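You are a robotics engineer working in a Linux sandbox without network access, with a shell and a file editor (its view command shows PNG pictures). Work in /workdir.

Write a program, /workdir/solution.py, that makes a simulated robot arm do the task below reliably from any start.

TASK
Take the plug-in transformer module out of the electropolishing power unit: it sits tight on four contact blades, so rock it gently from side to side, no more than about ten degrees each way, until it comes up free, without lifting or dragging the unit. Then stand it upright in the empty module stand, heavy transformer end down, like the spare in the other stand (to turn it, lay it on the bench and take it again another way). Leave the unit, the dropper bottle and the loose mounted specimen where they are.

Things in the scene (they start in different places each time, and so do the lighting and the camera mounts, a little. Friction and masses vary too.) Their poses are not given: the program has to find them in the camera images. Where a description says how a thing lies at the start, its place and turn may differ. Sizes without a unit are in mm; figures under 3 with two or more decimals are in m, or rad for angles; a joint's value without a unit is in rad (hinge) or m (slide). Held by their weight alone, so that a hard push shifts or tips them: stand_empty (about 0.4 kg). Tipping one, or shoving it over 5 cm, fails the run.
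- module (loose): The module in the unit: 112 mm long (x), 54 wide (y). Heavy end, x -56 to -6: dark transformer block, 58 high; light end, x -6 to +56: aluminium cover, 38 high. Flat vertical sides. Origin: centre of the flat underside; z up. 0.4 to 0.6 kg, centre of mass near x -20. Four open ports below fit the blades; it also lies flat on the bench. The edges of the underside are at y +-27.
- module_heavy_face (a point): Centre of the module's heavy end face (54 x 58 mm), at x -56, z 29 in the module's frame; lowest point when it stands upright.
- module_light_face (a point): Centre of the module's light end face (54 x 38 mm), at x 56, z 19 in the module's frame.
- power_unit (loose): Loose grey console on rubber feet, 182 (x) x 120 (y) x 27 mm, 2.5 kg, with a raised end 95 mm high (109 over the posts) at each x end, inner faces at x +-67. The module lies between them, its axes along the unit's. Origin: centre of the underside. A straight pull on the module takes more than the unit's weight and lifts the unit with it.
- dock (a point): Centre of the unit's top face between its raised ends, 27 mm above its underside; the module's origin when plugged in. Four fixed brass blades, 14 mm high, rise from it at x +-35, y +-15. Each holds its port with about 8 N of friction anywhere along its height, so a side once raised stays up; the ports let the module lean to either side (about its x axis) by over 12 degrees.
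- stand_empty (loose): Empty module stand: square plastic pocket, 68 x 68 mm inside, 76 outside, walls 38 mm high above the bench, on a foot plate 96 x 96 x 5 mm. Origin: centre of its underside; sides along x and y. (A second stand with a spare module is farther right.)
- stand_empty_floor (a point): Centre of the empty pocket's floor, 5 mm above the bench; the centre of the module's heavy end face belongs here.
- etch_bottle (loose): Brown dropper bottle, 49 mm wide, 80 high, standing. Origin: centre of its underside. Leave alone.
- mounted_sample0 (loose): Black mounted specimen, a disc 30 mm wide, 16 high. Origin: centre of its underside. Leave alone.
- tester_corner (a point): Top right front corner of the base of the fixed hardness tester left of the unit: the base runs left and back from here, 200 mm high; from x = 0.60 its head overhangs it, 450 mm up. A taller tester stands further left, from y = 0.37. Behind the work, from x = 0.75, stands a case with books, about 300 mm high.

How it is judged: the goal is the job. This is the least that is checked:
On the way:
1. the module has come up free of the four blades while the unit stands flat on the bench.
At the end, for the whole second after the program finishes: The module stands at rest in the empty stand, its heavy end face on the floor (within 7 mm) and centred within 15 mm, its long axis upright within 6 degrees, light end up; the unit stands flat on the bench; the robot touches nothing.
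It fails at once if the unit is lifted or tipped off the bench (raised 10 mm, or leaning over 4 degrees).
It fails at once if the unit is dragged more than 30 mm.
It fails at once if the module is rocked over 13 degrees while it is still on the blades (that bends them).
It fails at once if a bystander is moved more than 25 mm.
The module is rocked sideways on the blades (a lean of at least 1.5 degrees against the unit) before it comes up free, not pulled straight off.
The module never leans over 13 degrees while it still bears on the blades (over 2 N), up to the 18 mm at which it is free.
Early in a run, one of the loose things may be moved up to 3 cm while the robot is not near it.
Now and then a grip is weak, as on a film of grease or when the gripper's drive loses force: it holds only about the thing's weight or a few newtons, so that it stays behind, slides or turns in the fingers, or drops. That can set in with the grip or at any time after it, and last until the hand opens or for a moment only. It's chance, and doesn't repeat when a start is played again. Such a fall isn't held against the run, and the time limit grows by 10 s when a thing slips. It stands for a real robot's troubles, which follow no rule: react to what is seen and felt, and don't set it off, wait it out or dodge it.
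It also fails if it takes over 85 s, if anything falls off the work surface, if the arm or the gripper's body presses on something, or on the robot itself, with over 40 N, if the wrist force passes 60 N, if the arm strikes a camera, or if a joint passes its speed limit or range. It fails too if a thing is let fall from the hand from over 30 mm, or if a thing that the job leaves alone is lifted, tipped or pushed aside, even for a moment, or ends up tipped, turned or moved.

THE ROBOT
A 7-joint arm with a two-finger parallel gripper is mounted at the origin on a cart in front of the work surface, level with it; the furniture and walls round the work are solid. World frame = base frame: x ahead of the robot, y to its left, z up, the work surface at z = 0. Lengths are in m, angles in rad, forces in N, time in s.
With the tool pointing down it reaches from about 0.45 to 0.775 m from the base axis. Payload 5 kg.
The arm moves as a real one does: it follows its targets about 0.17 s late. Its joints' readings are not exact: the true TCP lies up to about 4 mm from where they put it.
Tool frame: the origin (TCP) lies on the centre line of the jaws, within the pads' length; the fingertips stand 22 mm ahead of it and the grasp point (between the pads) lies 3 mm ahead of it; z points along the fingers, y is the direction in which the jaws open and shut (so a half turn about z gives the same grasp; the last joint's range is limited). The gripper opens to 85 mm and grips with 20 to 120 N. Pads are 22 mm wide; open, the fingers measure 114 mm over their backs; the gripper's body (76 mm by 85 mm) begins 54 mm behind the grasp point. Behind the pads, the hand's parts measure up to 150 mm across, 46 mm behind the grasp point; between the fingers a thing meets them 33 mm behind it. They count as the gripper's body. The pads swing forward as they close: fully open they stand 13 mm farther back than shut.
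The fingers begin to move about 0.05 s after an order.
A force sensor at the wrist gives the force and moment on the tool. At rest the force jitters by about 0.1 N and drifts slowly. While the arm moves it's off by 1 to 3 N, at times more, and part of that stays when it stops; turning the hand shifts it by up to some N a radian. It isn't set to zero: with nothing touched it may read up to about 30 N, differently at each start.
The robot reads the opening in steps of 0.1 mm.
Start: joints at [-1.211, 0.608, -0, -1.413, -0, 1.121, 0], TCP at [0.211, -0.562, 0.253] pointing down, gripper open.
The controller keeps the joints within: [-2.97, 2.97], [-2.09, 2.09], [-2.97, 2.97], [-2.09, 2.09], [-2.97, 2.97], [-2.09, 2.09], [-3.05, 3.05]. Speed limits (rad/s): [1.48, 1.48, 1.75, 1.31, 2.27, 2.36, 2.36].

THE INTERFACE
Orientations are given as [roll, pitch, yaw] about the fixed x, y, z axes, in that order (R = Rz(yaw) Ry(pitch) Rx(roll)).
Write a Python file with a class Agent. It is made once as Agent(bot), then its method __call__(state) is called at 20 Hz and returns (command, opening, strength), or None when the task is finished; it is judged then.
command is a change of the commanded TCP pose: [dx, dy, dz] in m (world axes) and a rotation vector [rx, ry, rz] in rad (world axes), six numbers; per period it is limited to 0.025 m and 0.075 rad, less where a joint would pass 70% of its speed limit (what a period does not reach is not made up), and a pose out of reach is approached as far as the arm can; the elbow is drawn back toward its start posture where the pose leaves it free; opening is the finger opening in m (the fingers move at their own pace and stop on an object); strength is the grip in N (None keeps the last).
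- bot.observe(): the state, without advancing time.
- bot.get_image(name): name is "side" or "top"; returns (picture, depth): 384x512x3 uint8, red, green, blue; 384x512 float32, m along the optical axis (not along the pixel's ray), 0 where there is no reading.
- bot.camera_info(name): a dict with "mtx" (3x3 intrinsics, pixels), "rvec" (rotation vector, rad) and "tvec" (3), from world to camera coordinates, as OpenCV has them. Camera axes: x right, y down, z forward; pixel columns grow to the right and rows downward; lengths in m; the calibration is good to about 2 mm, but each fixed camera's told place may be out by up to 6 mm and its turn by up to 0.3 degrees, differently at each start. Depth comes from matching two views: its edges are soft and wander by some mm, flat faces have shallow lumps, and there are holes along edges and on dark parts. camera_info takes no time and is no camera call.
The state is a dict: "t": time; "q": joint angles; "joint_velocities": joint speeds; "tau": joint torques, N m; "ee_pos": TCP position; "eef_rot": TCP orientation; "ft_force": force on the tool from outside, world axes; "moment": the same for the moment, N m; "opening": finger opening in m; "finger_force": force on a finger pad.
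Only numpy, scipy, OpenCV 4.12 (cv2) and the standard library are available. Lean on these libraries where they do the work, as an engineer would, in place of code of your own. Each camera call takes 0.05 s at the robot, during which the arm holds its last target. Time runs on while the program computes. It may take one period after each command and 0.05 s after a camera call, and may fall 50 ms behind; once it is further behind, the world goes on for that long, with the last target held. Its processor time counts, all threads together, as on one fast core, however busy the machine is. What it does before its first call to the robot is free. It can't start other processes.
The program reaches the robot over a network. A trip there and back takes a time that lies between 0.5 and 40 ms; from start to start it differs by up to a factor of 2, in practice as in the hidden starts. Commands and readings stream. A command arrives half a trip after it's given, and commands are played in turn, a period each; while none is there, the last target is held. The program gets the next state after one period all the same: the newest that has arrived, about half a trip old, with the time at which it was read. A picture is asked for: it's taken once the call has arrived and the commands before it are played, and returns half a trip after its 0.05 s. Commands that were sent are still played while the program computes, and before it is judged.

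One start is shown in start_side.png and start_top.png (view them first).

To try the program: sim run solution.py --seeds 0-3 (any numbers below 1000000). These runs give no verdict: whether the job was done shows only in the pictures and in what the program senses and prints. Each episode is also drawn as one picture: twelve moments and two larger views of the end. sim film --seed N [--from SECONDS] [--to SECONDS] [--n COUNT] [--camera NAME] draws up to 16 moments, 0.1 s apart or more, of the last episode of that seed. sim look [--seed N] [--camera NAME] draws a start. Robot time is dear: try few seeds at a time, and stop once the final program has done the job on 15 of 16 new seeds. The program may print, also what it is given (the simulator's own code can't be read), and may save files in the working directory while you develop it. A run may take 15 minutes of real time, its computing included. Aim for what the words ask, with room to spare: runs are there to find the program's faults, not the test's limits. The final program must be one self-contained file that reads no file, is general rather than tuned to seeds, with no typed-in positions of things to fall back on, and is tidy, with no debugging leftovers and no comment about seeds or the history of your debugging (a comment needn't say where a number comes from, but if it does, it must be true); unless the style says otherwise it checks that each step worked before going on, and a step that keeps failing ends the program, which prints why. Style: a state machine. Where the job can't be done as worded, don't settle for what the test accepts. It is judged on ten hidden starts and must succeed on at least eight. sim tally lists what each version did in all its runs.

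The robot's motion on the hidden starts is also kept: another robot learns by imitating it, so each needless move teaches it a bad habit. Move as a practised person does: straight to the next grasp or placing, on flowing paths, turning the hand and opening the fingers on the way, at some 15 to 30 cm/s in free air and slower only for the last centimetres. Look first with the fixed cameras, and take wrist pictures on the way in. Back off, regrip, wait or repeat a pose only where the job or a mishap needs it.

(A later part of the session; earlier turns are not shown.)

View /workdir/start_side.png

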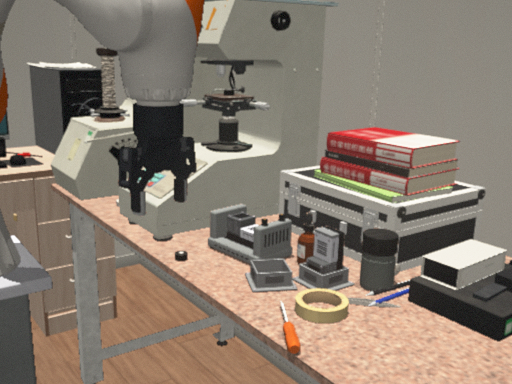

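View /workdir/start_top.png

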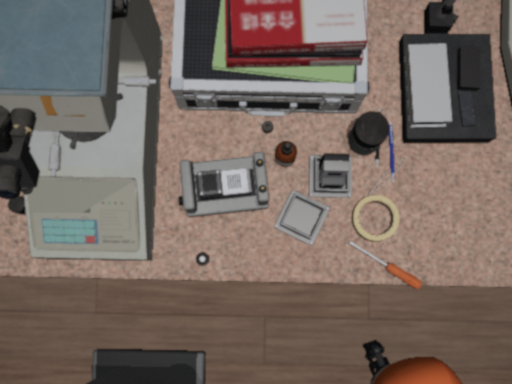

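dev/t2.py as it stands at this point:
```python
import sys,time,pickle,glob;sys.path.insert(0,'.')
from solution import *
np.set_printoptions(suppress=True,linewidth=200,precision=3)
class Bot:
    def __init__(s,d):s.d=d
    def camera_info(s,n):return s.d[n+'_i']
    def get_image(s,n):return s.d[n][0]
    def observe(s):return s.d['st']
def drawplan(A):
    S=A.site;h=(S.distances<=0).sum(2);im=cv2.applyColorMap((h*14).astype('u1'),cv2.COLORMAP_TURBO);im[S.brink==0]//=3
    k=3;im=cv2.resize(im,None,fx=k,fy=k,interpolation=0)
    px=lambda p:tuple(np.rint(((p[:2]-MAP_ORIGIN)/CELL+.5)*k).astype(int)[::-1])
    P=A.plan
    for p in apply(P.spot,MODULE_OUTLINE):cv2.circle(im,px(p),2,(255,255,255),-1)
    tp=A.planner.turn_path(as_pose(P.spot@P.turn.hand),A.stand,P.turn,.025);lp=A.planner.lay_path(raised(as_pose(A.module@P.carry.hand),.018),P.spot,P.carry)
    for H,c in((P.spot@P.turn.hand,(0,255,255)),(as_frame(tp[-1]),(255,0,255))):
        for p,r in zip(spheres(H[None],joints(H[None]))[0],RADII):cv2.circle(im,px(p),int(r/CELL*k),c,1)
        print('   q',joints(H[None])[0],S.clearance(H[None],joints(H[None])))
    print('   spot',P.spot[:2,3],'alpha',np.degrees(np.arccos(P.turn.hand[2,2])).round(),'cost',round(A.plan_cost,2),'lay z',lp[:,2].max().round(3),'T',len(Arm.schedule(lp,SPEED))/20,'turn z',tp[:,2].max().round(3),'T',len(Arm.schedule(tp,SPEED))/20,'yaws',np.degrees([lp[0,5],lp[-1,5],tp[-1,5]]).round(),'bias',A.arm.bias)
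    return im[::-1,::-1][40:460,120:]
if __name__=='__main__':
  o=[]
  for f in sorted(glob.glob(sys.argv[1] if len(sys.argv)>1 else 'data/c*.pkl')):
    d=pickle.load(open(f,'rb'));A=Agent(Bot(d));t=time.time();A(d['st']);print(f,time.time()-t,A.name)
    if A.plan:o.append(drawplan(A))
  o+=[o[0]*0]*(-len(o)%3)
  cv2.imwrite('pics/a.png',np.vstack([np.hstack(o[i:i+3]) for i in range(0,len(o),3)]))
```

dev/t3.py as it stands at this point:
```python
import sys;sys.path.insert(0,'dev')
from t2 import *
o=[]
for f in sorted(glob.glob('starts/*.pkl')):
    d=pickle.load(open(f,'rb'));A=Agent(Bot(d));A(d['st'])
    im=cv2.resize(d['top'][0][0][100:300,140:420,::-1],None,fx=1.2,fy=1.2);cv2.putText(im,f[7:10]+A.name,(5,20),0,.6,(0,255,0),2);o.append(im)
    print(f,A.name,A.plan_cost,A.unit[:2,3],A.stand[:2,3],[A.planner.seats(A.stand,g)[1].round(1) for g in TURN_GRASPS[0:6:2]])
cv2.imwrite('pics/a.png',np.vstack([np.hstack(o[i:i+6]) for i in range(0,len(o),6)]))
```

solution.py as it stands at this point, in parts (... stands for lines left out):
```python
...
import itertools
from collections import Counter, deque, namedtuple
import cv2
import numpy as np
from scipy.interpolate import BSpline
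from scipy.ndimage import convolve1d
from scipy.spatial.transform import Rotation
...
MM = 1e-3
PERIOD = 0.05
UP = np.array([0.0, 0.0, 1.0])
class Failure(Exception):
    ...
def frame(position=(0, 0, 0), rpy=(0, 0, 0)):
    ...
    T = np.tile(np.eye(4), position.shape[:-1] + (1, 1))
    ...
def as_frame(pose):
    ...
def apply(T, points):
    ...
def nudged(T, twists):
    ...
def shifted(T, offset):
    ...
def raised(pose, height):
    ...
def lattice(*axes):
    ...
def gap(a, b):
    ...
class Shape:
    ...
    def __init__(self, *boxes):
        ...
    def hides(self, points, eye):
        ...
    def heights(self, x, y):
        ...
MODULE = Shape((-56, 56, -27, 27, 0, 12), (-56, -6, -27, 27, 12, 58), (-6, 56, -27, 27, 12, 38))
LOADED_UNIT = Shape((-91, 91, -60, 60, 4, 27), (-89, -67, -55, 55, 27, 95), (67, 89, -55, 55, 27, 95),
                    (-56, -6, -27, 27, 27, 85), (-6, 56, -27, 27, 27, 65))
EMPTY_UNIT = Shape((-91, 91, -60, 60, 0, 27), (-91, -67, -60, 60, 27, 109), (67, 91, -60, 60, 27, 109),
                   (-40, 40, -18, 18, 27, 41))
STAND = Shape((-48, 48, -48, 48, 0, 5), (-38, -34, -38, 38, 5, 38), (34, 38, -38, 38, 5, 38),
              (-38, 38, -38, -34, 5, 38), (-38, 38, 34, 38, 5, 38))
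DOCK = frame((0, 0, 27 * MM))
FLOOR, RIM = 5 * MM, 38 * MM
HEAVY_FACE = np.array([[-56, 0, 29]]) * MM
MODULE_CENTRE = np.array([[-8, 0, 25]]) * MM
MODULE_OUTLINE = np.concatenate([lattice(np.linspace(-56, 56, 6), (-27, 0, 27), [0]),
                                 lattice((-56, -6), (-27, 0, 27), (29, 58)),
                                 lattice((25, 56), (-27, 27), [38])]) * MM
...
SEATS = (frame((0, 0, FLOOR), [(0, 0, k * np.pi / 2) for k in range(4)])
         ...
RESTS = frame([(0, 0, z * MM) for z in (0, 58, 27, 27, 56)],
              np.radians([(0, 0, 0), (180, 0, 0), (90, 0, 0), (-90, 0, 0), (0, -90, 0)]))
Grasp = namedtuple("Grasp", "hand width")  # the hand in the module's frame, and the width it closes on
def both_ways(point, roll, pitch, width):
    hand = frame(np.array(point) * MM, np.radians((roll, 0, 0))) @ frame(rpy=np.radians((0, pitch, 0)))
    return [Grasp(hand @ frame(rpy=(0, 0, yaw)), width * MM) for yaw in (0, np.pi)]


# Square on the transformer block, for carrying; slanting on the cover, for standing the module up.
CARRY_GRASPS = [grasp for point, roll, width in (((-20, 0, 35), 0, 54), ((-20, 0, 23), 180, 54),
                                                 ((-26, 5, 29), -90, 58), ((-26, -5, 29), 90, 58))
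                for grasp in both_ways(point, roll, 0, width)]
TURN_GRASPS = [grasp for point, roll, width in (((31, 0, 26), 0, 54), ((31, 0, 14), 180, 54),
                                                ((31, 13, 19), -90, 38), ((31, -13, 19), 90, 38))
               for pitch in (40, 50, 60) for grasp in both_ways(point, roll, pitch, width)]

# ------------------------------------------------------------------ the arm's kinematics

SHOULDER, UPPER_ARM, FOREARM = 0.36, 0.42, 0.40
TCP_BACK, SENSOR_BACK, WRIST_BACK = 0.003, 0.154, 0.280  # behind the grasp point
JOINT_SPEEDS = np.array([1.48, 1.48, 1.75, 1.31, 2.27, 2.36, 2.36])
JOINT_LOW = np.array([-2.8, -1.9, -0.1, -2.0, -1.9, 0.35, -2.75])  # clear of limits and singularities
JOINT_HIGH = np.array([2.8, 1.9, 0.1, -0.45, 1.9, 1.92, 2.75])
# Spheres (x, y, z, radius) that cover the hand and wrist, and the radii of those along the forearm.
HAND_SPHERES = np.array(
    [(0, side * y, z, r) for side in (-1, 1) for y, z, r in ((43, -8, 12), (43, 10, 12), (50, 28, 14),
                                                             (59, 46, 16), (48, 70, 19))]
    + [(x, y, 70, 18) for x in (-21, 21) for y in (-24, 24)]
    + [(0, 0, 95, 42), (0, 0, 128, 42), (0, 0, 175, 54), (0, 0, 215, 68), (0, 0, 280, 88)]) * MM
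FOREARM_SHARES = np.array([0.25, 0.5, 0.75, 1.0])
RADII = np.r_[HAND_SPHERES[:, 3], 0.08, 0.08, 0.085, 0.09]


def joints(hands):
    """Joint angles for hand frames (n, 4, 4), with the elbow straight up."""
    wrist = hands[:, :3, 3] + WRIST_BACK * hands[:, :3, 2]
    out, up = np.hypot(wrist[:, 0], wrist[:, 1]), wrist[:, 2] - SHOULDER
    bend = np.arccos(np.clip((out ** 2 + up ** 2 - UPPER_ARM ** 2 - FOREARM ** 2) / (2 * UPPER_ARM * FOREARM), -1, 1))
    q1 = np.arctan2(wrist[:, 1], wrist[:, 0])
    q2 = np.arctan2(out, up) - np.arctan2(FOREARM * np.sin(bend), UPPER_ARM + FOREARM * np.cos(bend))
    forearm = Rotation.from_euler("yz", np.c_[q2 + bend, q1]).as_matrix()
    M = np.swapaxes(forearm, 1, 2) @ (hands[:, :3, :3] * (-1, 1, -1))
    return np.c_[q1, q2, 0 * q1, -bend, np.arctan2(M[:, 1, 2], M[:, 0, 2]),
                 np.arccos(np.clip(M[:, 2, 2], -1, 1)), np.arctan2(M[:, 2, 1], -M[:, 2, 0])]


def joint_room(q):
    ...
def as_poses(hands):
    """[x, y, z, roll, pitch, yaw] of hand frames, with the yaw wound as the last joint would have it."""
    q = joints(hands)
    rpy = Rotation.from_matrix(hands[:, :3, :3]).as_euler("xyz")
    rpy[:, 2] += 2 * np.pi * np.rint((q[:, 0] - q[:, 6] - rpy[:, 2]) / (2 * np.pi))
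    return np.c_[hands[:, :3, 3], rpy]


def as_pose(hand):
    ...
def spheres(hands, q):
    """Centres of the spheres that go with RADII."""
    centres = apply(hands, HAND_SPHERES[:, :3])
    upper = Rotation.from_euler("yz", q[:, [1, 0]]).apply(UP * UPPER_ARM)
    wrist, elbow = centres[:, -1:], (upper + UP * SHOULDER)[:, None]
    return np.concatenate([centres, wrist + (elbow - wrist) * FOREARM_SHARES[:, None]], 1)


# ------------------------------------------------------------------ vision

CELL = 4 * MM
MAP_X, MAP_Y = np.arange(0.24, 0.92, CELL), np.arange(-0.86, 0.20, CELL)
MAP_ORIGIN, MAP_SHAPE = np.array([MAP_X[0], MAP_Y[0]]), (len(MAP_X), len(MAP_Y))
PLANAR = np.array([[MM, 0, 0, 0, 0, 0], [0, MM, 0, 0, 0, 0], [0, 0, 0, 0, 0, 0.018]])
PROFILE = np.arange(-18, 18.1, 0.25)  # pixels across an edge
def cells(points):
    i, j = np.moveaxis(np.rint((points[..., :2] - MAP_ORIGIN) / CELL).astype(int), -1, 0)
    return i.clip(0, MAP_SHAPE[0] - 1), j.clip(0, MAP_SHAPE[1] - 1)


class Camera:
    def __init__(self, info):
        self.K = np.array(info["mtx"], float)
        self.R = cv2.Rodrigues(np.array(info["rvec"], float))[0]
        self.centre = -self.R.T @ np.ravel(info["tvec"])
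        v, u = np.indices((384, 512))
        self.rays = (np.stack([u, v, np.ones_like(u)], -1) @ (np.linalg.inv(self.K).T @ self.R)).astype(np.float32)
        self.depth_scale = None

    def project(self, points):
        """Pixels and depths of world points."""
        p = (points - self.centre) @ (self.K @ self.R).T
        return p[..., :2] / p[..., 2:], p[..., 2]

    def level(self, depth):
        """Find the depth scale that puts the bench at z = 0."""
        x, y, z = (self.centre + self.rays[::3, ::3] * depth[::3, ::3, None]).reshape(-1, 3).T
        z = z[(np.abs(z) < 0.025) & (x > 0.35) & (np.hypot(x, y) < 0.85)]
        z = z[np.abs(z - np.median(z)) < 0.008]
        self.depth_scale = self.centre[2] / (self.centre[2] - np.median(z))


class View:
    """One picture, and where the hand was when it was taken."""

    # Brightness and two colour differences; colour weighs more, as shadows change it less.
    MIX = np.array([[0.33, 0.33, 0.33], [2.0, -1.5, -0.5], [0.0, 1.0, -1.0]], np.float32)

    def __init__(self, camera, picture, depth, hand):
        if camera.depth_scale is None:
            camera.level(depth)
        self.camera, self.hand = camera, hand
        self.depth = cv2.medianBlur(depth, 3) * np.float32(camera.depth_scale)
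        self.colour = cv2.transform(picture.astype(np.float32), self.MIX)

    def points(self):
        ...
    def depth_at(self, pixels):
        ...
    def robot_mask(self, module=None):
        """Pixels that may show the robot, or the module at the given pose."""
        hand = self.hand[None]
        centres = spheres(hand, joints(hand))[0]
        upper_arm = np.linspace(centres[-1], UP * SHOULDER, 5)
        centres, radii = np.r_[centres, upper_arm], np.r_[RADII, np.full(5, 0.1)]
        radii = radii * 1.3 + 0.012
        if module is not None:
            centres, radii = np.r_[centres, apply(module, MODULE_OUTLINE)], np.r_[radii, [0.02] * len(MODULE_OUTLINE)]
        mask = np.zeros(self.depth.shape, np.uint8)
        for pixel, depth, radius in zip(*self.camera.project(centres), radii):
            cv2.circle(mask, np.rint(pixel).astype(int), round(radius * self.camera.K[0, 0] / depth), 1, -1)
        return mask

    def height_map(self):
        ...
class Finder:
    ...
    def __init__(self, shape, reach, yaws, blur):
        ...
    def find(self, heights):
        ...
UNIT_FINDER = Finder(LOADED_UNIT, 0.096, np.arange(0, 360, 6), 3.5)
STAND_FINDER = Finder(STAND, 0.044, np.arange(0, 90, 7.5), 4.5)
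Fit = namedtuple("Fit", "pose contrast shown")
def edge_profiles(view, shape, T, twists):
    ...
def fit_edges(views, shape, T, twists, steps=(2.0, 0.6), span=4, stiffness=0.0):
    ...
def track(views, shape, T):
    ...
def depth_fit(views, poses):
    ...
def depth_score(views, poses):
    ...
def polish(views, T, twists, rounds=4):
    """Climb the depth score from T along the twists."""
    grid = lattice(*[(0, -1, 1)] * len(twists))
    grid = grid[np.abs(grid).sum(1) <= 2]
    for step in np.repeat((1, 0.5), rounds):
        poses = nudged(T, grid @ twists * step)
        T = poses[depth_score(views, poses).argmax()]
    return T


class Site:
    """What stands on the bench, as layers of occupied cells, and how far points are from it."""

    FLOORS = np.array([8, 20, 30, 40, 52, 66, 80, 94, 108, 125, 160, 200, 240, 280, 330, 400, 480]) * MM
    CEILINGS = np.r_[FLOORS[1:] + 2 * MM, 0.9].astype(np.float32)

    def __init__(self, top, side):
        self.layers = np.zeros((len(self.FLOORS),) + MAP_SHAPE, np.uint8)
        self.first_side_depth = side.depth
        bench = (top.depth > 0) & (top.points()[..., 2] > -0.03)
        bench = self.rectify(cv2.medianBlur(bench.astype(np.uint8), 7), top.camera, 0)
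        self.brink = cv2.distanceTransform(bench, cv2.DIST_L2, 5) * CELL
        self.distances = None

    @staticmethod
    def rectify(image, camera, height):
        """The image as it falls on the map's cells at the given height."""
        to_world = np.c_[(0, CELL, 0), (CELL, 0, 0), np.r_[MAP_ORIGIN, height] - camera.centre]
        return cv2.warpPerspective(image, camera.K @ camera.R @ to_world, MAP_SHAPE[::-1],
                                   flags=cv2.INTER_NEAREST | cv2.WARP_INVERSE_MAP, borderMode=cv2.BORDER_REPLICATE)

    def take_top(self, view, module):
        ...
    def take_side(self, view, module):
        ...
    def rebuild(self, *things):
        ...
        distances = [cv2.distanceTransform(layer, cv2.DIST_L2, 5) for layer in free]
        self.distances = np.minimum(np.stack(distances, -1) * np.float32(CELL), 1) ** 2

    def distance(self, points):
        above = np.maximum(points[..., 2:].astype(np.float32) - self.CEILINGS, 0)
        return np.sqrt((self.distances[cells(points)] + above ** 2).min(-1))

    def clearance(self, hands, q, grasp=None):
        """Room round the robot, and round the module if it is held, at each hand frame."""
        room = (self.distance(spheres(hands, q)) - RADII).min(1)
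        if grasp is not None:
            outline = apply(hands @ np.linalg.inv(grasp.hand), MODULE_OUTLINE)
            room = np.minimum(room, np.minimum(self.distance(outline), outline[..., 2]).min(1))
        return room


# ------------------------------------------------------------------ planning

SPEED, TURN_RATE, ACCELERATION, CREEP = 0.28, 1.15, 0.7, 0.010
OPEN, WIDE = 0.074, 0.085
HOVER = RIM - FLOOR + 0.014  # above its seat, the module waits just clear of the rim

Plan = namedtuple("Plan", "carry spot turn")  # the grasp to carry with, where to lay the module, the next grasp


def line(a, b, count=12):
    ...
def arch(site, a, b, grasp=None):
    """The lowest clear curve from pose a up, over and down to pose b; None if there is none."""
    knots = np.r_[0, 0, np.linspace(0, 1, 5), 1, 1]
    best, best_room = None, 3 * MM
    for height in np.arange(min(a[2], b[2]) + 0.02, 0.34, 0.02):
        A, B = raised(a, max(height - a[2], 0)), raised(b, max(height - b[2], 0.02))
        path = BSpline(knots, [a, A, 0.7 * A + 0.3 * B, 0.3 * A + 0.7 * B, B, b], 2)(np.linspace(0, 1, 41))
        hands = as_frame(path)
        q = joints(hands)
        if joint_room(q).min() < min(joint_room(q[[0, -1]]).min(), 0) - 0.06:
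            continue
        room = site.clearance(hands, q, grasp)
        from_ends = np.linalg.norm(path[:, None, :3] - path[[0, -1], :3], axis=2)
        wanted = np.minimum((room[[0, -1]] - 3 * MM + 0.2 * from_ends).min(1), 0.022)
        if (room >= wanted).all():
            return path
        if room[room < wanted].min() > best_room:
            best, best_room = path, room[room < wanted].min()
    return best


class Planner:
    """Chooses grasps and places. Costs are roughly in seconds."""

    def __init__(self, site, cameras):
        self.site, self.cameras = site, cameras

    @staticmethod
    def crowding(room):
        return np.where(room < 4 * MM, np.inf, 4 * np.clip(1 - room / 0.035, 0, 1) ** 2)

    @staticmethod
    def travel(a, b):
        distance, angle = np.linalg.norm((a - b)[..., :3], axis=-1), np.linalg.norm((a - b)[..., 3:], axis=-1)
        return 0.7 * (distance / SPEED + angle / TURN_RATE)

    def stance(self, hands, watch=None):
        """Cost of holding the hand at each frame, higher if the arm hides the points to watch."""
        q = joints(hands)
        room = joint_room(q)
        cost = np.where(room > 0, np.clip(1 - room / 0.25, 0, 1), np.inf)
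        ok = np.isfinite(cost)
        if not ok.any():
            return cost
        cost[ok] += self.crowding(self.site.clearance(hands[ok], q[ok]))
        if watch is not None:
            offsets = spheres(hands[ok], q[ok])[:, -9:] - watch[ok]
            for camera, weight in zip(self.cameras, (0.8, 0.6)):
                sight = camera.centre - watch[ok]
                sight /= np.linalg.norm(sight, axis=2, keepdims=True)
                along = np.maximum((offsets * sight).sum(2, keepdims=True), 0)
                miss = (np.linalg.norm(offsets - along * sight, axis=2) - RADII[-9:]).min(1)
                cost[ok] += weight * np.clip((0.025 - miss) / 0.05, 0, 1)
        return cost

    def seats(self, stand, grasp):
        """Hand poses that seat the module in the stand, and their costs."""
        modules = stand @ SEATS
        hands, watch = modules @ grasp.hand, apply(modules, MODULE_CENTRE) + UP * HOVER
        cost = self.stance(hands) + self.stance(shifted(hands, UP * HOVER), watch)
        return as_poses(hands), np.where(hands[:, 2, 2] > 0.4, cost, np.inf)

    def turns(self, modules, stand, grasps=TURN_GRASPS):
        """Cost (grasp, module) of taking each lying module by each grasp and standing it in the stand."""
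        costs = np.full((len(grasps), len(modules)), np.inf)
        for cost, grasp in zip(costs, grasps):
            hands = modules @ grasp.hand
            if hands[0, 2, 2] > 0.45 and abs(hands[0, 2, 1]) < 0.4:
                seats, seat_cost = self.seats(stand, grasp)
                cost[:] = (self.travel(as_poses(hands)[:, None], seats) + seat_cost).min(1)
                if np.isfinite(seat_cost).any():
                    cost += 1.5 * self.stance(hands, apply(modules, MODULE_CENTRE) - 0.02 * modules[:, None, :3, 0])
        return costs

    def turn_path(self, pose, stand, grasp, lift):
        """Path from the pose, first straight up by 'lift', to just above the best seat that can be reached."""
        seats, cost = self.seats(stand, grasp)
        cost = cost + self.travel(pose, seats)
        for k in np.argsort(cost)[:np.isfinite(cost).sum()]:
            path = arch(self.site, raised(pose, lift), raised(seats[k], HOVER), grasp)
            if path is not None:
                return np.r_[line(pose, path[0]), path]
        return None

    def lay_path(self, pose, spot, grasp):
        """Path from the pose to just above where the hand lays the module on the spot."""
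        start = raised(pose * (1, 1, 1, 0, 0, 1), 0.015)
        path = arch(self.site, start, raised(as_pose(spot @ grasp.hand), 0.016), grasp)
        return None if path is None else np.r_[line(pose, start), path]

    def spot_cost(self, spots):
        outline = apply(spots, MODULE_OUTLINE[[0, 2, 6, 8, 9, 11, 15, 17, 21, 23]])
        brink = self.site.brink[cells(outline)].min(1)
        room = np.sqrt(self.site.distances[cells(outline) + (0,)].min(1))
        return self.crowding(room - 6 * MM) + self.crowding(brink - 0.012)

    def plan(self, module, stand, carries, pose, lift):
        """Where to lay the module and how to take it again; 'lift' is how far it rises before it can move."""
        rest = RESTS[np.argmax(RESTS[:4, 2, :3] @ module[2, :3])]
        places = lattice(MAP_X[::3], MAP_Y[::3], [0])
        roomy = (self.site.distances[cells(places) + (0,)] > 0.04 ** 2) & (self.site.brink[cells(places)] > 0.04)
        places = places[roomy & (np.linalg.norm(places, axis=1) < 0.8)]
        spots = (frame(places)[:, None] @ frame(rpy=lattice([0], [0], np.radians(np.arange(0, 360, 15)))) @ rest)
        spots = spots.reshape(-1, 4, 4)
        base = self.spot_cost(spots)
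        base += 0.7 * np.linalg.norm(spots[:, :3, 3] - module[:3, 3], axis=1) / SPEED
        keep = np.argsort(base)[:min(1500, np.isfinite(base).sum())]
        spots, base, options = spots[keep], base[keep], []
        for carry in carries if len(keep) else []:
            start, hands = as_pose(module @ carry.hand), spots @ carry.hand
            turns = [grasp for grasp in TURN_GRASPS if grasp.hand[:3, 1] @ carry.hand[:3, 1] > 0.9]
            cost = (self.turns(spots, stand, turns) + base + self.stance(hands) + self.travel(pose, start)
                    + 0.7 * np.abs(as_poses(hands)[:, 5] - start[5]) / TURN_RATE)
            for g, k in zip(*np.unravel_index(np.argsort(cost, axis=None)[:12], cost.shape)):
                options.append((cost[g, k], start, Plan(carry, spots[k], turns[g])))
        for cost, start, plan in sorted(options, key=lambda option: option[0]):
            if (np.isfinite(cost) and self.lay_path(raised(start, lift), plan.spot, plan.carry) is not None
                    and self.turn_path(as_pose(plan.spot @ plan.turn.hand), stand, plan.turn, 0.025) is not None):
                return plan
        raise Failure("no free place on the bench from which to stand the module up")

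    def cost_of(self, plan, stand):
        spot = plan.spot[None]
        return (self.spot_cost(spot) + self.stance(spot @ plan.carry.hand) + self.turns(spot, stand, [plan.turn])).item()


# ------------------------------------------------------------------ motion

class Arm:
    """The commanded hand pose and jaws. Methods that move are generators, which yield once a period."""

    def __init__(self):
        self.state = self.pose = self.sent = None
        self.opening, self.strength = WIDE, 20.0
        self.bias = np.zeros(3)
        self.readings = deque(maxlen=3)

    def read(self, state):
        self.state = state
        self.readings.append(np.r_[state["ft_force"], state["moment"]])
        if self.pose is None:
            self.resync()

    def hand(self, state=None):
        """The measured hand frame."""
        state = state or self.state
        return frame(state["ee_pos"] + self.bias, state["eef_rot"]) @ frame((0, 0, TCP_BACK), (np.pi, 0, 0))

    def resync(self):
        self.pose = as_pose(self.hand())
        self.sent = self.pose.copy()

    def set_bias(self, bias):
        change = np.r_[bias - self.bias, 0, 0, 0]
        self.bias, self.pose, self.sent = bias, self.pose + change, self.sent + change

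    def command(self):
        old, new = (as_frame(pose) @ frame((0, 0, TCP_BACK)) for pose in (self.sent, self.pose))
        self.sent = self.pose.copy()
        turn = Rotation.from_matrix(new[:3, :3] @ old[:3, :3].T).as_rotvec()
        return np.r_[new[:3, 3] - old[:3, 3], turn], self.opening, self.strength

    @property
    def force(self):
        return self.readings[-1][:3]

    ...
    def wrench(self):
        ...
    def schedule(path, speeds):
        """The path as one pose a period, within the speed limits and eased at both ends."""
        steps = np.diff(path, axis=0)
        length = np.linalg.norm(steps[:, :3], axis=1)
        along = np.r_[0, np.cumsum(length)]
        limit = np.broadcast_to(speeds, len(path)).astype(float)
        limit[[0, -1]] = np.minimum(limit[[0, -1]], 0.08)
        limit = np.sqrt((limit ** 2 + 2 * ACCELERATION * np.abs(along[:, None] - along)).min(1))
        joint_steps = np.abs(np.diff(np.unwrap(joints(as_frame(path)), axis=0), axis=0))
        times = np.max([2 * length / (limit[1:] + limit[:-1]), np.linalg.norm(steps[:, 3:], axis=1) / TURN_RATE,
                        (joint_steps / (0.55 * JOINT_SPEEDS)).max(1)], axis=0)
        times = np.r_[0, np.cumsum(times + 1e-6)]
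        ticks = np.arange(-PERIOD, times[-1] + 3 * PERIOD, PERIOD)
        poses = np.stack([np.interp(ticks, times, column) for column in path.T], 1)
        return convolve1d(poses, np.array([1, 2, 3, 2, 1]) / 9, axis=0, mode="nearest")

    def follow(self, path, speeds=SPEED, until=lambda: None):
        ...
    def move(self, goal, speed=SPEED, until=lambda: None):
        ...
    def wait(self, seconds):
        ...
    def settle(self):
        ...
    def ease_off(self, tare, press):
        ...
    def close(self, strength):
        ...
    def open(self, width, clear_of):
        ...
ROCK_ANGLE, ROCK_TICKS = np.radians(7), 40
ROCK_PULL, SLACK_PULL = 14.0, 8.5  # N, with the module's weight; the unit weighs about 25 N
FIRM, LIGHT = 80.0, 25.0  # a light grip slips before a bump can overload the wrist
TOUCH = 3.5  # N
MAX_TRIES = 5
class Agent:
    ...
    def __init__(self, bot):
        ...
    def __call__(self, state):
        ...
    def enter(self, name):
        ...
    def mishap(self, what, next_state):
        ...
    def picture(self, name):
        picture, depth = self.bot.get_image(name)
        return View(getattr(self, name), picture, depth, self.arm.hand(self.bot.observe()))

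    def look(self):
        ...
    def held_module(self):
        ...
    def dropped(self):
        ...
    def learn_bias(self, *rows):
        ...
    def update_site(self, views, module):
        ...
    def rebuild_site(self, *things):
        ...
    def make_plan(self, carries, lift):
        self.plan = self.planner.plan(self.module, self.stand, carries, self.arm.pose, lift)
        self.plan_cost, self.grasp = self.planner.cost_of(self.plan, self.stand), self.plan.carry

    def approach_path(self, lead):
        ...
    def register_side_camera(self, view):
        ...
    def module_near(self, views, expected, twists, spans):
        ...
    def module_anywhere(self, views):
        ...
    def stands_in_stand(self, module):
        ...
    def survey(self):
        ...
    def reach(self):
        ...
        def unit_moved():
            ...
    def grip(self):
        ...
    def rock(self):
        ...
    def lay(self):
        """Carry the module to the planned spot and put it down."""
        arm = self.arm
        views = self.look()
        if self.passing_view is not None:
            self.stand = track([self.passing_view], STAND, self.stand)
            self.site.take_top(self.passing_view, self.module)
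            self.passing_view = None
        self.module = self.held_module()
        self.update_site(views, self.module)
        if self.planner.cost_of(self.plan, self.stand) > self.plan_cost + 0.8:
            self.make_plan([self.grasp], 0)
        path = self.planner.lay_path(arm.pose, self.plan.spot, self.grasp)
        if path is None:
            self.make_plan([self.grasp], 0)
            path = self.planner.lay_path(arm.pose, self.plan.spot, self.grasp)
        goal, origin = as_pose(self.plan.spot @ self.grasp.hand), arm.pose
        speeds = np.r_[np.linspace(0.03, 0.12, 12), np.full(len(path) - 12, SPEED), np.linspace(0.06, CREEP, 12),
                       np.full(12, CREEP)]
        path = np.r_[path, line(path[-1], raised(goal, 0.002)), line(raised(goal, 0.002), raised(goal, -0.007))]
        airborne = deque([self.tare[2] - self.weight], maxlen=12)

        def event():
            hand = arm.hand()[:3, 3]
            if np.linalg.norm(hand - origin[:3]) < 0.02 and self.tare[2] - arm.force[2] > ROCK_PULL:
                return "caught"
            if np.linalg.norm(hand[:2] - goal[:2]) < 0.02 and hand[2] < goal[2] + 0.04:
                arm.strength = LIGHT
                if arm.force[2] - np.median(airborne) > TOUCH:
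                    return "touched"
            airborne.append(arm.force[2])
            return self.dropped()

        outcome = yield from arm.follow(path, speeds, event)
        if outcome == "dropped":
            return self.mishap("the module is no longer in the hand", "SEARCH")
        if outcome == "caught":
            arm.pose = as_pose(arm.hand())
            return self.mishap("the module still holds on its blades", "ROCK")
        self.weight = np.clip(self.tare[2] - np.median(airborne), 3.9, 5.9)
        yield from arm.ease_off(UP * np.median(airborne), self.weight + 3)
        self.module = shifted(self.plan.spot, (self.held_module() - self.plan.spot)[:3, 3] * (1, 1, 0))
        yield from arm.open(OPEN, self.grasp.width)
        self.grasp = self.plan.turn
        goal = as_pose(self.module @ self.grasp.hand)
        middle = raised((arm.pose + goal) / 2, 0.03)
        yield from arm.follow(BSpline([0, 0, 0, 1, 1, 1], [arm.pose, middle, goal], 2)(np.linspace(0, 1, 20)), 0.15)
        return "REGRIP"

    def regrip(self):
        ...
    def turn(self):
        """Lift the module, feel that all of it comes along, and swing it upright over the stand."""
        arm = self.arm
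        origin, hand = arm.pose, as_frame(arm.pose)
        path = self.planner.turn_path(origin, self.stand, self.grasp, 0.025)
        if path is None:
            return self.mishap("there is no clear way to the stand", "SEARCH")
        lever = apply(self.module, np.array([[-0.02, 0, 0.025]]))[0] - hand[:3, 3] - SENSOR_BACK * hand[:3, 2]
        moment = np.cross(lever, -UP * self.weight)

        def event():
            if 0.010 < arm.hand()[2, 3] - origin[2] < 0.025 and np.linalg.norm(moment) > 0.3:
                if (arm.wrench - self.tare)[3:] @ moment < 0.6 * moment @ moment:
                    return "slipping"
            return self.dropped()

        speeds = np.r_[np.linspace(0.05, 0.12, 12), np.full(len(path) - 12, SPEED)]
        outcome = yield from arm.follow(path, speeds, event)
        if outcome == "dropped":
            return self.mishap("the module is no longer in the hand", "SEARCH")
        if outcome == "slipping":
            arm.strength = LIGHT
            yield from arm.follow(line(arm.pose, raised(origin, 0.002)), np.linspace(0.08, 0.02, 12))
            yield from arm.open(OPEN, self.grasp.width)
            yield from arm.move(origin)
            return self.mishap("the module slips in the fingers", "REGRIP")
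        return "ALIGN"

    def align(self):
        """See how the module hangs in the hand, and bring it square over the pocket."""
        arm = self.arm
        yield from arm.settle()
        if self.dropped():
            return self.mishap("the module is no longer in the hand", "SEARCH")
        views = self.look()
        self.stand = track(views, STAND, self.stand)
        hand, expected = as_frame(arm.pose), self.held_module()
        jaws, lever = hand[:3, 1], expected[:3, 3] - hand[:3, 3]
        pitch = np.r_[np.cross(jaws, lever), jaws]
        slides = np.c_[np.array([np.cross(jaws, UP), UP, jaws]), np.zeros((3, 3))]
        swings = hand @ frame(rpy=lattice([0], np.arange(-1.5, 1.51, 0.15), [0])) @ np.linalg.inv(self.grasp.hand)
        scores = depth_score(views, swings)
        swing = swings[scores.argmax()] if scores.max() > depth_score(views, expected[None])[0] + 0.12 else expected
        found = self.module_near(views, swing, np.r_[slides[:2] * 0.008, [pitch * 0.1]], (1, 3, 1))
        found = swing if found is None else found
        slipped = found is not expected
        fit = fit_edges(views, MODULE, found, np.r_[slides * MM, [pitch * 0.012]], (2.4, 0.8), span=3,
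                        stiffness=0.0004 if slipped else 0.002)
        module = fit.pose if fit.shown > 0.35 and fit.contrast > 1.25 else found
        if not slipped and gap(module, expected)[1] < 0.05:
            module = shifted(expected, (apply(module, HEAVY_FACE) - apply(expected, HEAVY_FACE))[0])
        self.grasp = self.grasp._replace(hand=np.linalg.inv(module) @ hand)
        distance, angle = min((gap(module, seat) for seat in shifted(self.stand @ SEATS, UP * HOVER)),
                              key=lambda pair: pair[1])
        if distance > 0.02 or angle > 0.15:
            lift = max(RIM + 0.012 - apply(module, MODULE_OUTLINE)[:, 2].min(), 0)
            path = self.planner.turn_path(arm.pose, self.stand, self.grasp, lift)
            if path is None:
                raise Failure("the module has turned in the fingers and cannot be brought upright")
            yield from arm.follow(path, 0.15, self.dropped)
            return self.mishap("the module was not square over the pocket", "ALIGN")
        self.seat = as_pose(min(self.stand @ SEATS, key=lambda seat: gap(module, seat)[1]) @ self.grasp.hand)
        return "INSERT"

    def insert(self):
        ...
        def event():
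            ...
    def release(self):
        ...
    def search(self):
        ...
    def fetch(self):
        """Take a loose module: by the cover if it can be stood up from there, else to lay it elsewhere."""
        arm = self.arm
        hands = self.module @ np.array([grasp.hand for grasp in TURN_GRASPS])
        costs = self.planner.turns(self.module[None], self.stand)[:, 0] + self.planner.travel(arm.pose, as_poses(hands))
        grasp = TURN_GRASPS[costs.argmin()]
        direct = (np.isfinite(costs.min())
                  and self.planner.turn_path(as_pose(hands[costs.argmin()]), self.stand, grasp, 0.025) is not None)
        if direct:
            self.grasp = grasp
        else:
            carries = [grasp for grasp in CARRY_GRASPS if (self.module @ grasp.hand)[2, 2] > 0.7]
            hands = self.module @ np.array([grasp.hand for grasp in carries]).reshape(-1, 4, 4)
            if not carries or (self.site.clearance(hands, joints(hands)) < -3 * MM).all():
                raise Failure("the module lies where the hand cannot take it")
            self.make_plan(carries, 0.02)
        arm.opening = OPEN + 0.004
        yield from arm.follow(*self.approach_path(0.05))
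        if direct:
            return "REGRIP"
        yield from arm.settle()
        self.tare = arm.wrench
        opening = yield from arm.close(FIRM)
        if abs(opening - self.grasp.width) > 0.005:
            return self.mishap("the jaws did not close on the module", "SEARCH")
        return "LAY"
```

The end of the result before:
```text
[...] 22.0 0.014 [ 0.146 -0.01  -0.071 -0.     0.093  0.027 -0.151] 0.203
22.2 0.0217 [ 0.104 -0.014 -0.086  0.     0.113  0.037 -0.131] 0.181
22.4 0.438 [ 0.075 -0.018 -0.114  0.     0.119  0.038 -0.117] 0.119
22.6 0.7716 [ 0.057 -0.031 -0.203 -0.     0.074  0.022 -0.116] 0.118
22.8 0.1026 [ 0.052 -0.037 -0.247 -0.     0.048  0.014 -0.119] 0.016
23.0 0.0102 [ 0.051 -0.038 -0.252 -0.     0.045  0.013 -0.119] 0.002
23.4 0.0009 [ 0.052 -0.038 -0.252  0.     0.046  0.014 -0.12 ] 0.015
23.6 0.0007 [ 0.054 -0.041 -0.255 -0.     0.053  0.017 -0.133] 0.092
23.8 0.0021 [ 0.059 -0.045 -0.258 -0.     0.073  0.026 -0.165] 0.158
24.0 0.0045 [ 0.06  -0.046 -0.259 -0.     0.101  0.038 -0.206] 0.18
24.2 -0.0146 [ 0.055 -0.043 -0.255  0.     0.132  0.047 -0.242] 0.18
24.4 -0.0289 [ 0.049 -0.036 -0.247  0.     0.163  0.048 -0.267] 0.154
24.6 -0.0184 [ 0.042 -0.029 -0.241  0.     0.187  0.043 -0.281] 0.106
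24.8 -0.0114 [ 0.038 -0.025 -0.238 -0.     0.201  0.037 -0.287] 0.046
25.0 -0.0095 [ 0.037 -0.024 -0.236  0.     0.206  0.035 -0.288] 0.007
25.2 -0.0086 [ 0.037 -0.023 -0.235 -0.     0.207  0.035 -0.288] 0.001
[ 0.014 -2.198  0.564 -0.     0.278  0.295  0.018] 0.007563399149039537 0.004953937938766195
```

```bash
cd /workdir; python3 - <<'E'
s=open('solution.py').read()
def between(a,b,new):
    global s
    i=s.index(a);j=s.index(b,i);s=s[:i]+new+s[j:]
def rep(a,b,n=1):
    global s
    assert s.count(a)>=1,a
    s=s.replace(a,b)
rep("for pitch in (40, 50, 60)","for pitch in (30, 40, 50, 60)")
between("JOINT_LOW =","# Spheres",'''JOINT_LIMITS = np.array([2.97, 2.09, 2.97, 2.09, 2.97, 2.09, 3.05])
START_JOINTS = np.array([-1.211, 0.608, 0, -1.413, 0, 1.121, 0])
POSTURE_PULL = np.array([0, 1, 1, 1, 1, 1, 0]) * 0.5  # 1/s, how the controller draws the elbow back
''')
between("def joints(hands)","# ------------------------------------------------------------------ vision",'''def forward(q):
    """Grasp point, hand axes, Jacobian and elbow position at the joint angles q."""
    R, p, axes, origins = np.eye(3), np.zeros(3), [], []
    for k, (link, c, s) in enumerate(zip((0, SHOULDER, 0, UPPER_ARM, 0, FOREARM, 0), np.cos(q), np.sin(q))):
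        p, sign = p + link * R[:, 2], -1 if k == 3 else 1
        origins.append(p)
        axes.append(sign * R[:, 1] if k % 2 else R[:, 2])
        R = R @ ([[c, 0, sign * s], [0, 1, 0], [-sign * s, 0, c]] if k % 2 else [[c, -s, 0], [s, c, 0], [0, 0, 1]])
    p = p + WRIST_BACK * R[:, 2]
    return p, R * (-1, 1, -1), np.c_[np.cross(axes, p - origins), axes].T, origins[3]


def durations(path, speeds):
    """Seconds for each step of a path, at the given speeds and the turning rate."""
    steps = np.diff(path, axis=0)
    return np.maximum(np.linalg.norm(steps[:, :3], axis=1) / speeds, np.linalg.norm(steps[:, 3:], axis=1) / TURN_RATE)


def rollout(q, path):
    """The joint angles that the controller will pass through along a path of poses."""
    angles = []
    for hand, seconds in zip(as_frame(path), np.r_[0, durations(path, SPEED)]):
        p, R, J, _ = forward(q)
        error = np.r_[hand[:3, 3] - p, cv2.Rodrigues(hand[:3, :3] @ R.T)[0][:, 0]]
        pull = POSTURE_PULL * (START_JOINTS - q) * seconds
        q = q + pull + J.T @ np.linalg.solve(J @ J.T + 1e-5 * np.eye(6), error - J @ pull)
        angles.append(q)
    return np.array(angles)


def end_joints(q, path):
    """The joint angles at the end of a path, or None if a joint nears its limit or has to race on the way."""
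    angles = rollout(q, path)
    racing = (np.abs(np.diff(angles, axis=0)) / JOINT_SPEEDS).max(1).sum() > 1.5 * durations(path, SPEED).sum() + 0.3
    beyond = np.abs(angles) > np.maximum(JOINT_LIMITS - (0.1, 0.1, 1.6, 0.04, 0.5, 0.08, 0.1), np.abs(q) + 0.02)
    return None if racing or beyond.any() else angles[-1]


def posture(hands):
    """For hand frames (n, 4, 4), with the elbow straight up: where it is, and the room left in elbow and wrist."""
    wrist = hands[:, :3, 3] + WRIST_BACK * hands[:, :3, 2]
    out, up = np.hypot(wrist[:, 0], wrist[:, 1]), wrist[:, 2] - SHOULDER
    bend = np.arccos(np.clip((out ** 2 + up ** 2 - UPPER_ARM ** 2 - FOREARM ** 2) / (2 * UPPER_ARM * FOREARM), -1, 1))
    lean = np.arctan2(out, up) - np.arctan2(FOREARM * np.sin(bend), UPPER_ARM + FOREARM * np.cos(bend))
    elbow = UPPER_ARM * np.c_[wrist[:, :2] * (np.sin(lean) / out)[:, None], np.cos(lean)] + UP * SHOULDER
    flex = np.arccos(np.clip(((elbow - wrist) * hands[:, :3, 2]).sum(1) / FOREARM, -1, 1))
    return elbow, np.min([JOINT_LIMITS[3] - 0.05 - bend, bend - 0.4, JOINT_LIMITS[5] - 0.1 - flex], axis=0)


def winding(poses):
    """Roughly the last joint's angle."""
    return np.arctan2(poses[..., 1], poses[..., 0]) - poses[..., 5]


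def as_poses(hands):
    """[x, y, z, roll, pitch, yaw] of hand frames, with the yaw wound as the last joint would have it."""
    poses = np.c_[hands[:, :3, 3], Rotation.from_matrix(hands[:, :3, :3]).as_euler("xyz")]
    poses[:, 5] += 2 * np.pi * np.rint(winding(poses) / (2 * np.pi))
    return poses


def as_pose(hand):
    return as_poses(hand[None])[0]


def spheres(hands, elbows):
    """Centres of the spheres that go with RADII."""
    centres = apply(hands, HAND_SPHERES[:, :3])
    wrists = centres[:, -1:]
    return np.concatenate([centres, wrists + (elbows[:, None] - wrists) * FOREARM_SHARES[:, None]], 1)


''')
rep("SPEED, TURN_RATE, ACCELERATION, CREEP = 0.28, 1.15, 0.7, 0.010\n","")
rep("SHOULDER, UPPER_ARM, FOREARM = 0.36","SPEED, TURN_RATE, ACCELERATION, CREEP = 0.28, 1.15, 0.7, 0.010\nSHOULDER, UPPER_ARM, FOREARM = 0.36")
rep('"""One picture, and where the hand was when it was taken."""','"""One picture, and the joint angles when it was taken."""')
rep("def __init__(self, camera, picture, depth, hand):","def __init__(self, camera, picture, depth, q):")
rep("self.camera, self.hand = camera, hand","self.camera, self.q = camera, q")
rep('''        hand = self.hand[None]
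        centres = spheres(hand, joints(hand))[0]
''','''        hand = np.eye(4)
        hand[:3, 3], hand[:3, :3], _, elbow = forward(self.q)
        centres = spheres(hand[None], elbow[None])[0]
''')
rep("self.arm.hand(self.bot.observe()))",'self.bot.observe()["q"])')
rep('''    def hand(self, state=None):
        """The measured hand frame."""
        state = state or self.state
        return frame(state["ee_pos"] + self.bias, state["eef_rot"])''','''    def hand(self):
        """The measured hand frame."""
        return frame(self.state["ee_pos"] + self.bias, self.state["eef_rot"])''')
rep("def clearance(self, hands, q, grasp=None):","def clearance(self, hands, grasp=None):")
rep("self.distance(spheres(hands, q))","self.distance(spheres(hands, posture(hands)[0]))")
rep("self.site.clearance(hands, joints(hands))","self.site.clearance(hands)")
rep('''        q = joints(hands)
        if joint_room(q).min() < min(joint_room(q[[0, -1]]).min(), 0) - 0.06:
            continue
        room = site.clearance(hands, q, grasp)
''','''        joint_room = posture(hands)[1]
        if joint_room.min() < min(joint_room[0], joint_room[-1], 0) - 0.01:
            continue
        room = site.clearance(hands, grasp)
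''')
between("    @staticmethod\n    def travel","    def cost_of",'''    @staticmethod
    def travel(a, b):
        """Cost of going from pose a to pose b, higher if the last joint ends up near its limit."""
        distance, angle = np.linalg.norm((a - b)[..., :3], axis=-1), np.linalg.norm((a - b)[..., 3:], axis=-1)
        return 0.7 * (distance / SPEED + angle / TURN_RATE) + 3 * np.maximum(np.abs(winding(b)) - 2.1, 0)

    def stance(self, hands, watch=None):
        """Cost of holding the hand at each frame, higher if the arm hides the points to watch."""
        elbows, room = posture(hands)
        cost = np.where(room > 0, np.clip(1 - room / 0.15, 0, 1), np.inf)
        ok = np.isfinite(cost)
        centres = spheres(hands[ok], elbows[ok])
        cost[ok] += self.crowding((self.site.distance(centres) - RADII).min(1))
        if watch is not None:
            offsets = centres[:, -9:] - watch[ok]
            for camera, weight in zip(self.cameras, (0.6, 0.5)):
                sight = camera.centre - watch[ok]
                sight /= np.linalg.norm(sight, axis=2, keepdims=True)
                along = np.maximum((offsets * sight).sum(2, keepdims=True), 0)
                miss = (np.linalg.norm(offsets - along * sight, axis=2) - RADII[-9:]).min(1)
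                cost[ok] += weight * np.clip((0.025 - miss) / 0.05, 0, 1)
        return cost

    def seats(self, stand, grasp):
        """Hand poses that seat the module in the stand, and their costs."""
        modules = stand @ SEATS
        hands, watch = modules @ grasp.hand, apply(modules, MODULE_CENTRE) + UP * HOVER
        cost = self.stance(hands) + self.stance(shifted(hands, UP * HOVER), watch)
        return as_poses(hands), np.where(hands[:, 2, 2] > 0.4, cost, np.inf)

    def turns(self, modules, stand, grasps=TURN_GRASPS):
        """Cost (grasp, module) of taking each lying module by each grasp and standing it in the stand."""
        costs = np.full((len(grasps), len(modules)), np.inf)
        for cost, grasp in zip(costs, grasps):
            hands = modules @ grasp.hand
            if hands[0, 2, 2] < 0.45 or abs(hands[0, 2, 1]) > 0.4:
                continue
            seats, seat_cost = self.seats(stand, grasp)
            if np.isfinite(seat_cost).any():
                cost[:] = 1.3 * self.stance(hands, apply(modules, np.array([[-0.03, 0, 0.03]])))
                ok = np.isfinite(cost)
                if ok.any():
                    poses = as_poses(hands[ok])
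                    cost[ok] += (self.travel(poses[:, None], seats) + seat_cost).min(1) + self.travel(poses, poses)
        return costs

    def turn_path(self, q, pose, stand, grasp, lift=0.025):
        """Path from the pose, first straight up by 'lift', to just above the best seat that can be reached."""
        seats, cost = self.seats(stand, grasp)
        cost = cost + self.travel(pose, seats)
        for k in np.argsort(cost)[:np.isfinite(cost).sum()]:
            path = arch(self.site, raised(pose, lift), raised(seats[k], HOVER), grasp)
            if path is not None and end_joints(q, np.r_[[pose], path[::2], seats[k:k + 1]]) is not None:
                return np.r_[line(pose, path[0]), path]
        return None

    def lay_path(self, pose, spot, grasp):
        """Path from the pose to just above where the hand lays the module on the spot."""
        start = raised(pose * (1, 1, 1, 0, 0, 1), 0.015)
        path = arch(self.site, start, raised(as_pose(spot @ grasp.hand), 0.016), grasp)
        return None if path is None else np.r_[line(pose, start), path]

    @staticmethod
    def swing_path(a, b):
        """The open jaws' way from the block to the cover."""
        return BSpline([0, 0, 0, 1, 1, 1], [a, raised((a + b) / 2, 0.03), b], 2)(np.linspace(0, 1, 16))

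    def spot_cost(self, spots):
        outline = cells(apply(spots, MODULE_OUTLINE[[0, 1, 2, 6, 8, 9, 11, 15, 16, 17]]))
        room = np.sqrt(self.site.distances[outline + (0,)].min(1))
        return 0.7 * self.crowding(room - 4 * MM) + 0.7 * self.crowding(self.site.brink[outline].min(1) - 0.010)

    def works(self, plan, q, pose, start, stand):
        """Whether the arm, now at q and the pose, can carry the module from the pose 'start' through the plan."""
        lay = self.lay_path(start, plan.spot, plan.carry)
        if lay is None:
            return False
        laid, taken = as_pose(plan.spot @ plan.carry.hand), as_pose(plan.spot @ plan.turn.hand)
        swing = self.swing_path(laid, taken)
        q = end_joints(q, np.r_[line(pose, start), lay[12::3], swing])
        return (q is not None and self.site.clearance(as_frame(swing)).min() > 2 * MM
                and self.turn_path(q, taken, stand, plan.turn) is not None)

    def plan(self, q, pose, module, stand, carries, lift):
        """Where to lay the module and how to take it again; 'lift' is how far it rises before it can move."""
        rest = RESTS[np.argmax(RESTS[:4, 2, :3] @ module[2, :3])]
        places = lattice(MAP_X[::2], MAP_Y[::2], [0])
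        roomy = (self.site.distances[cells(places) + (0,)] > 0.04 ** 2) & (self.site.brink[cells(places)] > 0.04)
        places = places[roomy & (np.linalg.norm(places, axis=1) < 0.8)]
        yaws = frame(rpy=lattice([0], [0], np.radians(np.arange(0, 360, 12)))) @ rest
        spots = shifted(np.tile(yaws, (len(places), 1, 1)), np.repeat(places, len(yaws), 0))
        base = self.spot_cost(spots)
        spots, base = spots[np.isfinite(base)], base[np.isfinite(base)]
        base += self.stance(spots @ carries[0].hand)
        keep = np.argsort(base)[:min(1500, np.isfinite(base).sum())]
        spots, base, options = spots[keep], base[keep], []
        for carry in carries if len(keep) else []:
            start = raised(as_pose(module @ carry.hand), lift)
            turns = [grasp for grasp in TURN_GRASPS if grasp.hand[:3, 1] @ carry.hand[:3, 1] > 0.9]
            costs = (self.travel(pose, start) + self.travel(start, as_poses(spots @ carry.hand)) + base
                     + self.turns(spots, stand, turns))
            for cost, turn in zip(costs, turns):
                for _ in range(3):
                    best = spots[cost.argmin()]
                    options.append((cost.min(), start, Plan(carry, best, turn)))
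                    cost[(np.linalg.norm(spots[:, :3, 3] - best[:3, 3], axis=1) < 0.03)
                         & (spots[:, :3, 0] @ best[:3, 0] > 0.95)] = np.inf
        for cost, start, plan in sorted(options, key=lambda option: option[0]):
            if np.isfinite(cost) and self.works(plan, q, pose, start, stand):
                return plan
        raise Failure("no free place on the bench from which to stand the module up")

''')
rep('''    @staticmethod
    def schedule(path, speeds):''','''    def schedule(self, path, speeds):''')
rep('''        steps = np.diff(path, axis=0)
        length = np.linalg.norm(steps[:, :3], axis=1)
        along = np.r_[0, np.cumsum(length)]
''','''        along = np.r_[0, np.cumsum(np.linalg.norm(np.diff(path[:, :3], axis=0), axis=1))]
''')
between("        joint_steps =","        times = np.r_[0",'''        joint_steps = np.abs(np.diff(rollout(self.q, np.r_[path[:1], path[:1], path])[2:], axis=0))
        times = np.maximum(durations(path, (limit[1:] + limit[:-1]) / 2), (joint_steps / (0.58 * JOINT_SPEEDS)).max(1))
''')
rep('''    @property
    def force(self):''','''    @property
    def q(self):
        return self.state["q"]

    @property
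    def force(self):''')
rep("self.planner.plan(self.module, self.stand, carries, self.arm.pose, lift)","self.planner.plan(self.arm.q, self.arm.pose, self.module, self.stand, carries, lift)")
between("        goal = as_pose(self.module @ self.grasp.hand)\n        middle",'        return "REGRIP"',"        yield from arm.follow(self.planner.swing_path(arm.pose, as_pose(self.module @ self.grasp.hand)), 0.15)\n")
rep("self.planner.turn_path(origin, self.stand, self.grasp, 0.025)","self.planner.turn_path(arm.q, origin, self.stand, self.grasp)")
rep("self.planner.turn_path(arm.pose, self.stand, self.grasp, lift)","self.planner.turn_path(arm.q, arm.pose, self.stand, self.grasp, lift)")
between("        hands = self.module @ np.array([grasp.hand for grasp in TURN_GRASPS])","        else:\n            carries",'''        poses = as_poses(self.module @ np.array([grasp.hand for grasp in TURN_GRASPS]))
        costs = self.planner.turns(self.module[None], self.stand)[:, 0] + self.planner.travel(arm.pose, poses)
        direct = False
        for k in np.argsort(costs)[:np.isfinite(costs).sum()]:
            q = end_joints(arm.q, line(arm.pose, poses[k], 30))
            if q is not None and self.planner.turn_path(q, poses[k], self.stand, TURN_GRASPS[k]) is not None:
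                self.grasp, direct = TURN_GRASPS[k], True
                break
''')
open('solution.py','w').write(s)
s=open('dev/t2.py').read()
between("    tp=A.planner","    return im",'''    start=raised(as_pose(A.module@P.carry.hand),.018);lp=A.planner.lay_path(start,P.spot,P.carry);taken=as_pose(P.spot@P.turn.hand)
    q=rollout(A.arm.q,np.r_[line(A.arm.pose,start),lp,A.planner.swing_path(as_pose(P.spot@P.carry.hand),taken)])[-1]
    tp=A.planner.turn_path(q,taken,A.stand,P.turn);q2=rollout(q,tp)[-1];cl=[]
    for H,c in((P.spot@P.turn.hand,(0,255,255)),(as_frame(raised(tp[-1],-HOVER)),(255,0,255))):
        for p,r in list(zip(spheres(H[None],posture(H[None])[0])[0],RADII))[:-3]:cv2.circle(im,px(p),int(r/CELL*k),c,1)
        cl.append(S.clearance(H[None])[0])
    print('   a',np.degrees(np.arccos(P.turn.hand[2,2])).round(),'cost',round(A.plan_cost,1),'clear',(np.array(cl)*1e3).round(),'z',lp[:,2].max().round(2),tp[:,2].max().round(2),'yaws',np.degrees([lp[0,5],lp[-1,5],tp[-1,5]]).round(),q.round(1),q2.round(1))
''')
rep("data/c*.pkl","starts/*.pkl");rep("print(f,time.time()-t,A.name)","print(f,round(time.time()-t,2),A.name,end='')");rep("%3)","%4)");rep("i+3]","i+4]");rep("len(o),3)","len(o),4)");rep("[40:460,120:]","[60:460,150:650]")
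open('dev/t2.py','w').write(s)
E
OMP_NUM_THREADS=1 python3 dev/t2.py
```

```text
Stopped in SURVEY: no free place on the bench from which to stand the module up.
starts/s00.pkl 0.17 SURVEYstarts/s01.pkl 0.19 REACH   a 30.0 cost 4.0 clear [21. 34.] z 0.19 0.16 yaws [-71. -96.  -7.] [-0.9  1.1  0.2 -1.4  0.3  1.1  0.7] [-1.9  1.4  1.2 -1.7 -0.7  0.2 -0.8]
Stopped in SURVEY: no free place on the bench from which to stand the module up.
starts/s02.pkl 0.15 SURVEYstarts/s03.pkl 0.21 REACH   a 60.0 cost 5.6 clear [34. 12.] z 0.19 0.23 yaws [-47.  12. -19.] [-1.9  1.5  1.  -1.8 -0.1  0.3 -1.7] [-0.5  0.8  0.2 -1.5 -0.2  1.4  0.1]
starts/s04.pkl 0.18 REACH   a 30.0 cost 10.0 clear [32.  9.] z 0.25 0.19 yaws [-125.  -84.   73.] [-1.   1.4  0.1 -0.6  0.1  1.6  0.5] [-1.4  1.2  0.9 -1.5  0.1  1.2 -2.1]
Stopped in SURVEY: no free place on the bench from which to stand the module up.
starts/s05.pkl 0.16 SURVEYstarts/s06.pkl 0.18 REACH   a 30.0 cost 7.3 clear [18. 34.] z 0.25 0.16 yaws [ 20. -96.  -9.] [-0.9  1.1  0.1 -1.2  0.3  1.2  0.6] [-1.7  1.2  1.  -1.8 -0.8 -0.1 -0.4]
starts/s07.pkl 0.21 REACH   a 50.0 cost 9.8 clear [16. 14.] z 0.31 0.16 yaws [-13. -96. 108.] [-1.   1.3  0.2 -1.   0.3  1.5  0.6] [-1.1  1.   0.8 -1.5 -0.1  1.3 -2.3]
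Stopped in SURVEY: no free place on the bench from which to stand the module up.
starts/s08.pkl 0.13 SURVEYStopped in SURVEY: no free place on the bench from which to stand the module up.
starts/s09.pkl 0.18 SURVEYstarts/s10.pkl 0.18 REACH   a 30.0 cost 9.9 clear [12. 34.] z 0.19 0.21 yaws [  13. -156.   21.] [-1.   1.   0.2 -1.4  0.5  0.6  1.4] [-1.8  1.5  1.3 -1.6 -0.5  0.6 -1.3]
starts/s11.pkl 0.23 REACH   a 30.0 cost 13.1 clear [4. 4.] z 0.19 0.17 yaws [ 64. -12. -21.] [-0.5  1.   0.1 -1.6  0.   0.1 -0.2] [-0.4  1.2 -0.  -1.1  0.   2.  -0. ]
Stopped in SURVEY: no free place on the bench from which to stand the module up.
starts/s12.pkl 0.13 SURVEYstarts/s13.pkl 0.21 REACH   a 40.0 cost 11.0 clear [ 7. 26.] z 0.21 0.25 yaws [ -65.   84. -118.] [-1.2  1.3  0.5 -1.1  0.   1.3 -2.3] [-0.8  0.8  0.  -1.9  0.9  1.1  0.6]
Stopped in SURVEY: no free place on the bench from which to stand the module up.
starts/s14.pkl 0.13 SURVEYStopped in SURVEY: no free place on the bench from which to stand the module up.
starts/s15.pkl 0.19 SURVEYStopped in SURVEY: no free place on the bench from which to stand the module up.
starts/s16.pkl 0.24 SURVEYStopped in SURVEY: no free place on the bench from which to stand the module up.
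starts/s17.pkl 0.14 SURVEYstarts/s18.pkl 0.23 REACH   a 30.0 cost 5.8 clear [15. 34.] z 0.17 0.33 yaws [ -97.   -0. -186.] [-0.8  1.   0.4 -1.6 -0.1  0.2 -0.5] [-1.4  0.9  0.3 -1.8  1.7  0.6  0.5]
starts/s19.pkl 0.26 REACH   a 40.0 cost 10.5 clear [ 6. 11.] z 0.21 0.29 yaws [ -5.  -0. -79.] [-0.9  1.   0.4 -2.  -0.2 -0.3 -0.5] [-0.8  1.   0.2 -1.4  0.4  1.5  0.6]
Stopped in SURVEY: no free place on the bench from which to stand the module up.
starts/s20.pkl 0.14 SURVEYstarts/s21.pkl 0.21 REACH   a 60.0 cost 6.3 clear [30.  8.] z 0.25 0.19 yaws [-150.  -72. -112.] [ 0.3  1.5 -1.  -1.9  0.3 -0.3  1.2] [-0.4  0.7 -0.2 -1.8  0.8  1.   0.8]
Stopped in SURVEY: no free place on the bench from which to stand the module up.
starts/s22.pkl 0.17 SURVEYstarts/s23.pkl 0.21 REACH   a 30.0 cost 11.8 clear [19. 13.] z 0.21 0.27 yaws [ 61. -84.  73.] [-1.   1.4 -0.  -0.5  0.3  1.7  0.5] [-1.2  1.1  0.6 -1.6  0.4  1.1 -2.3]
```

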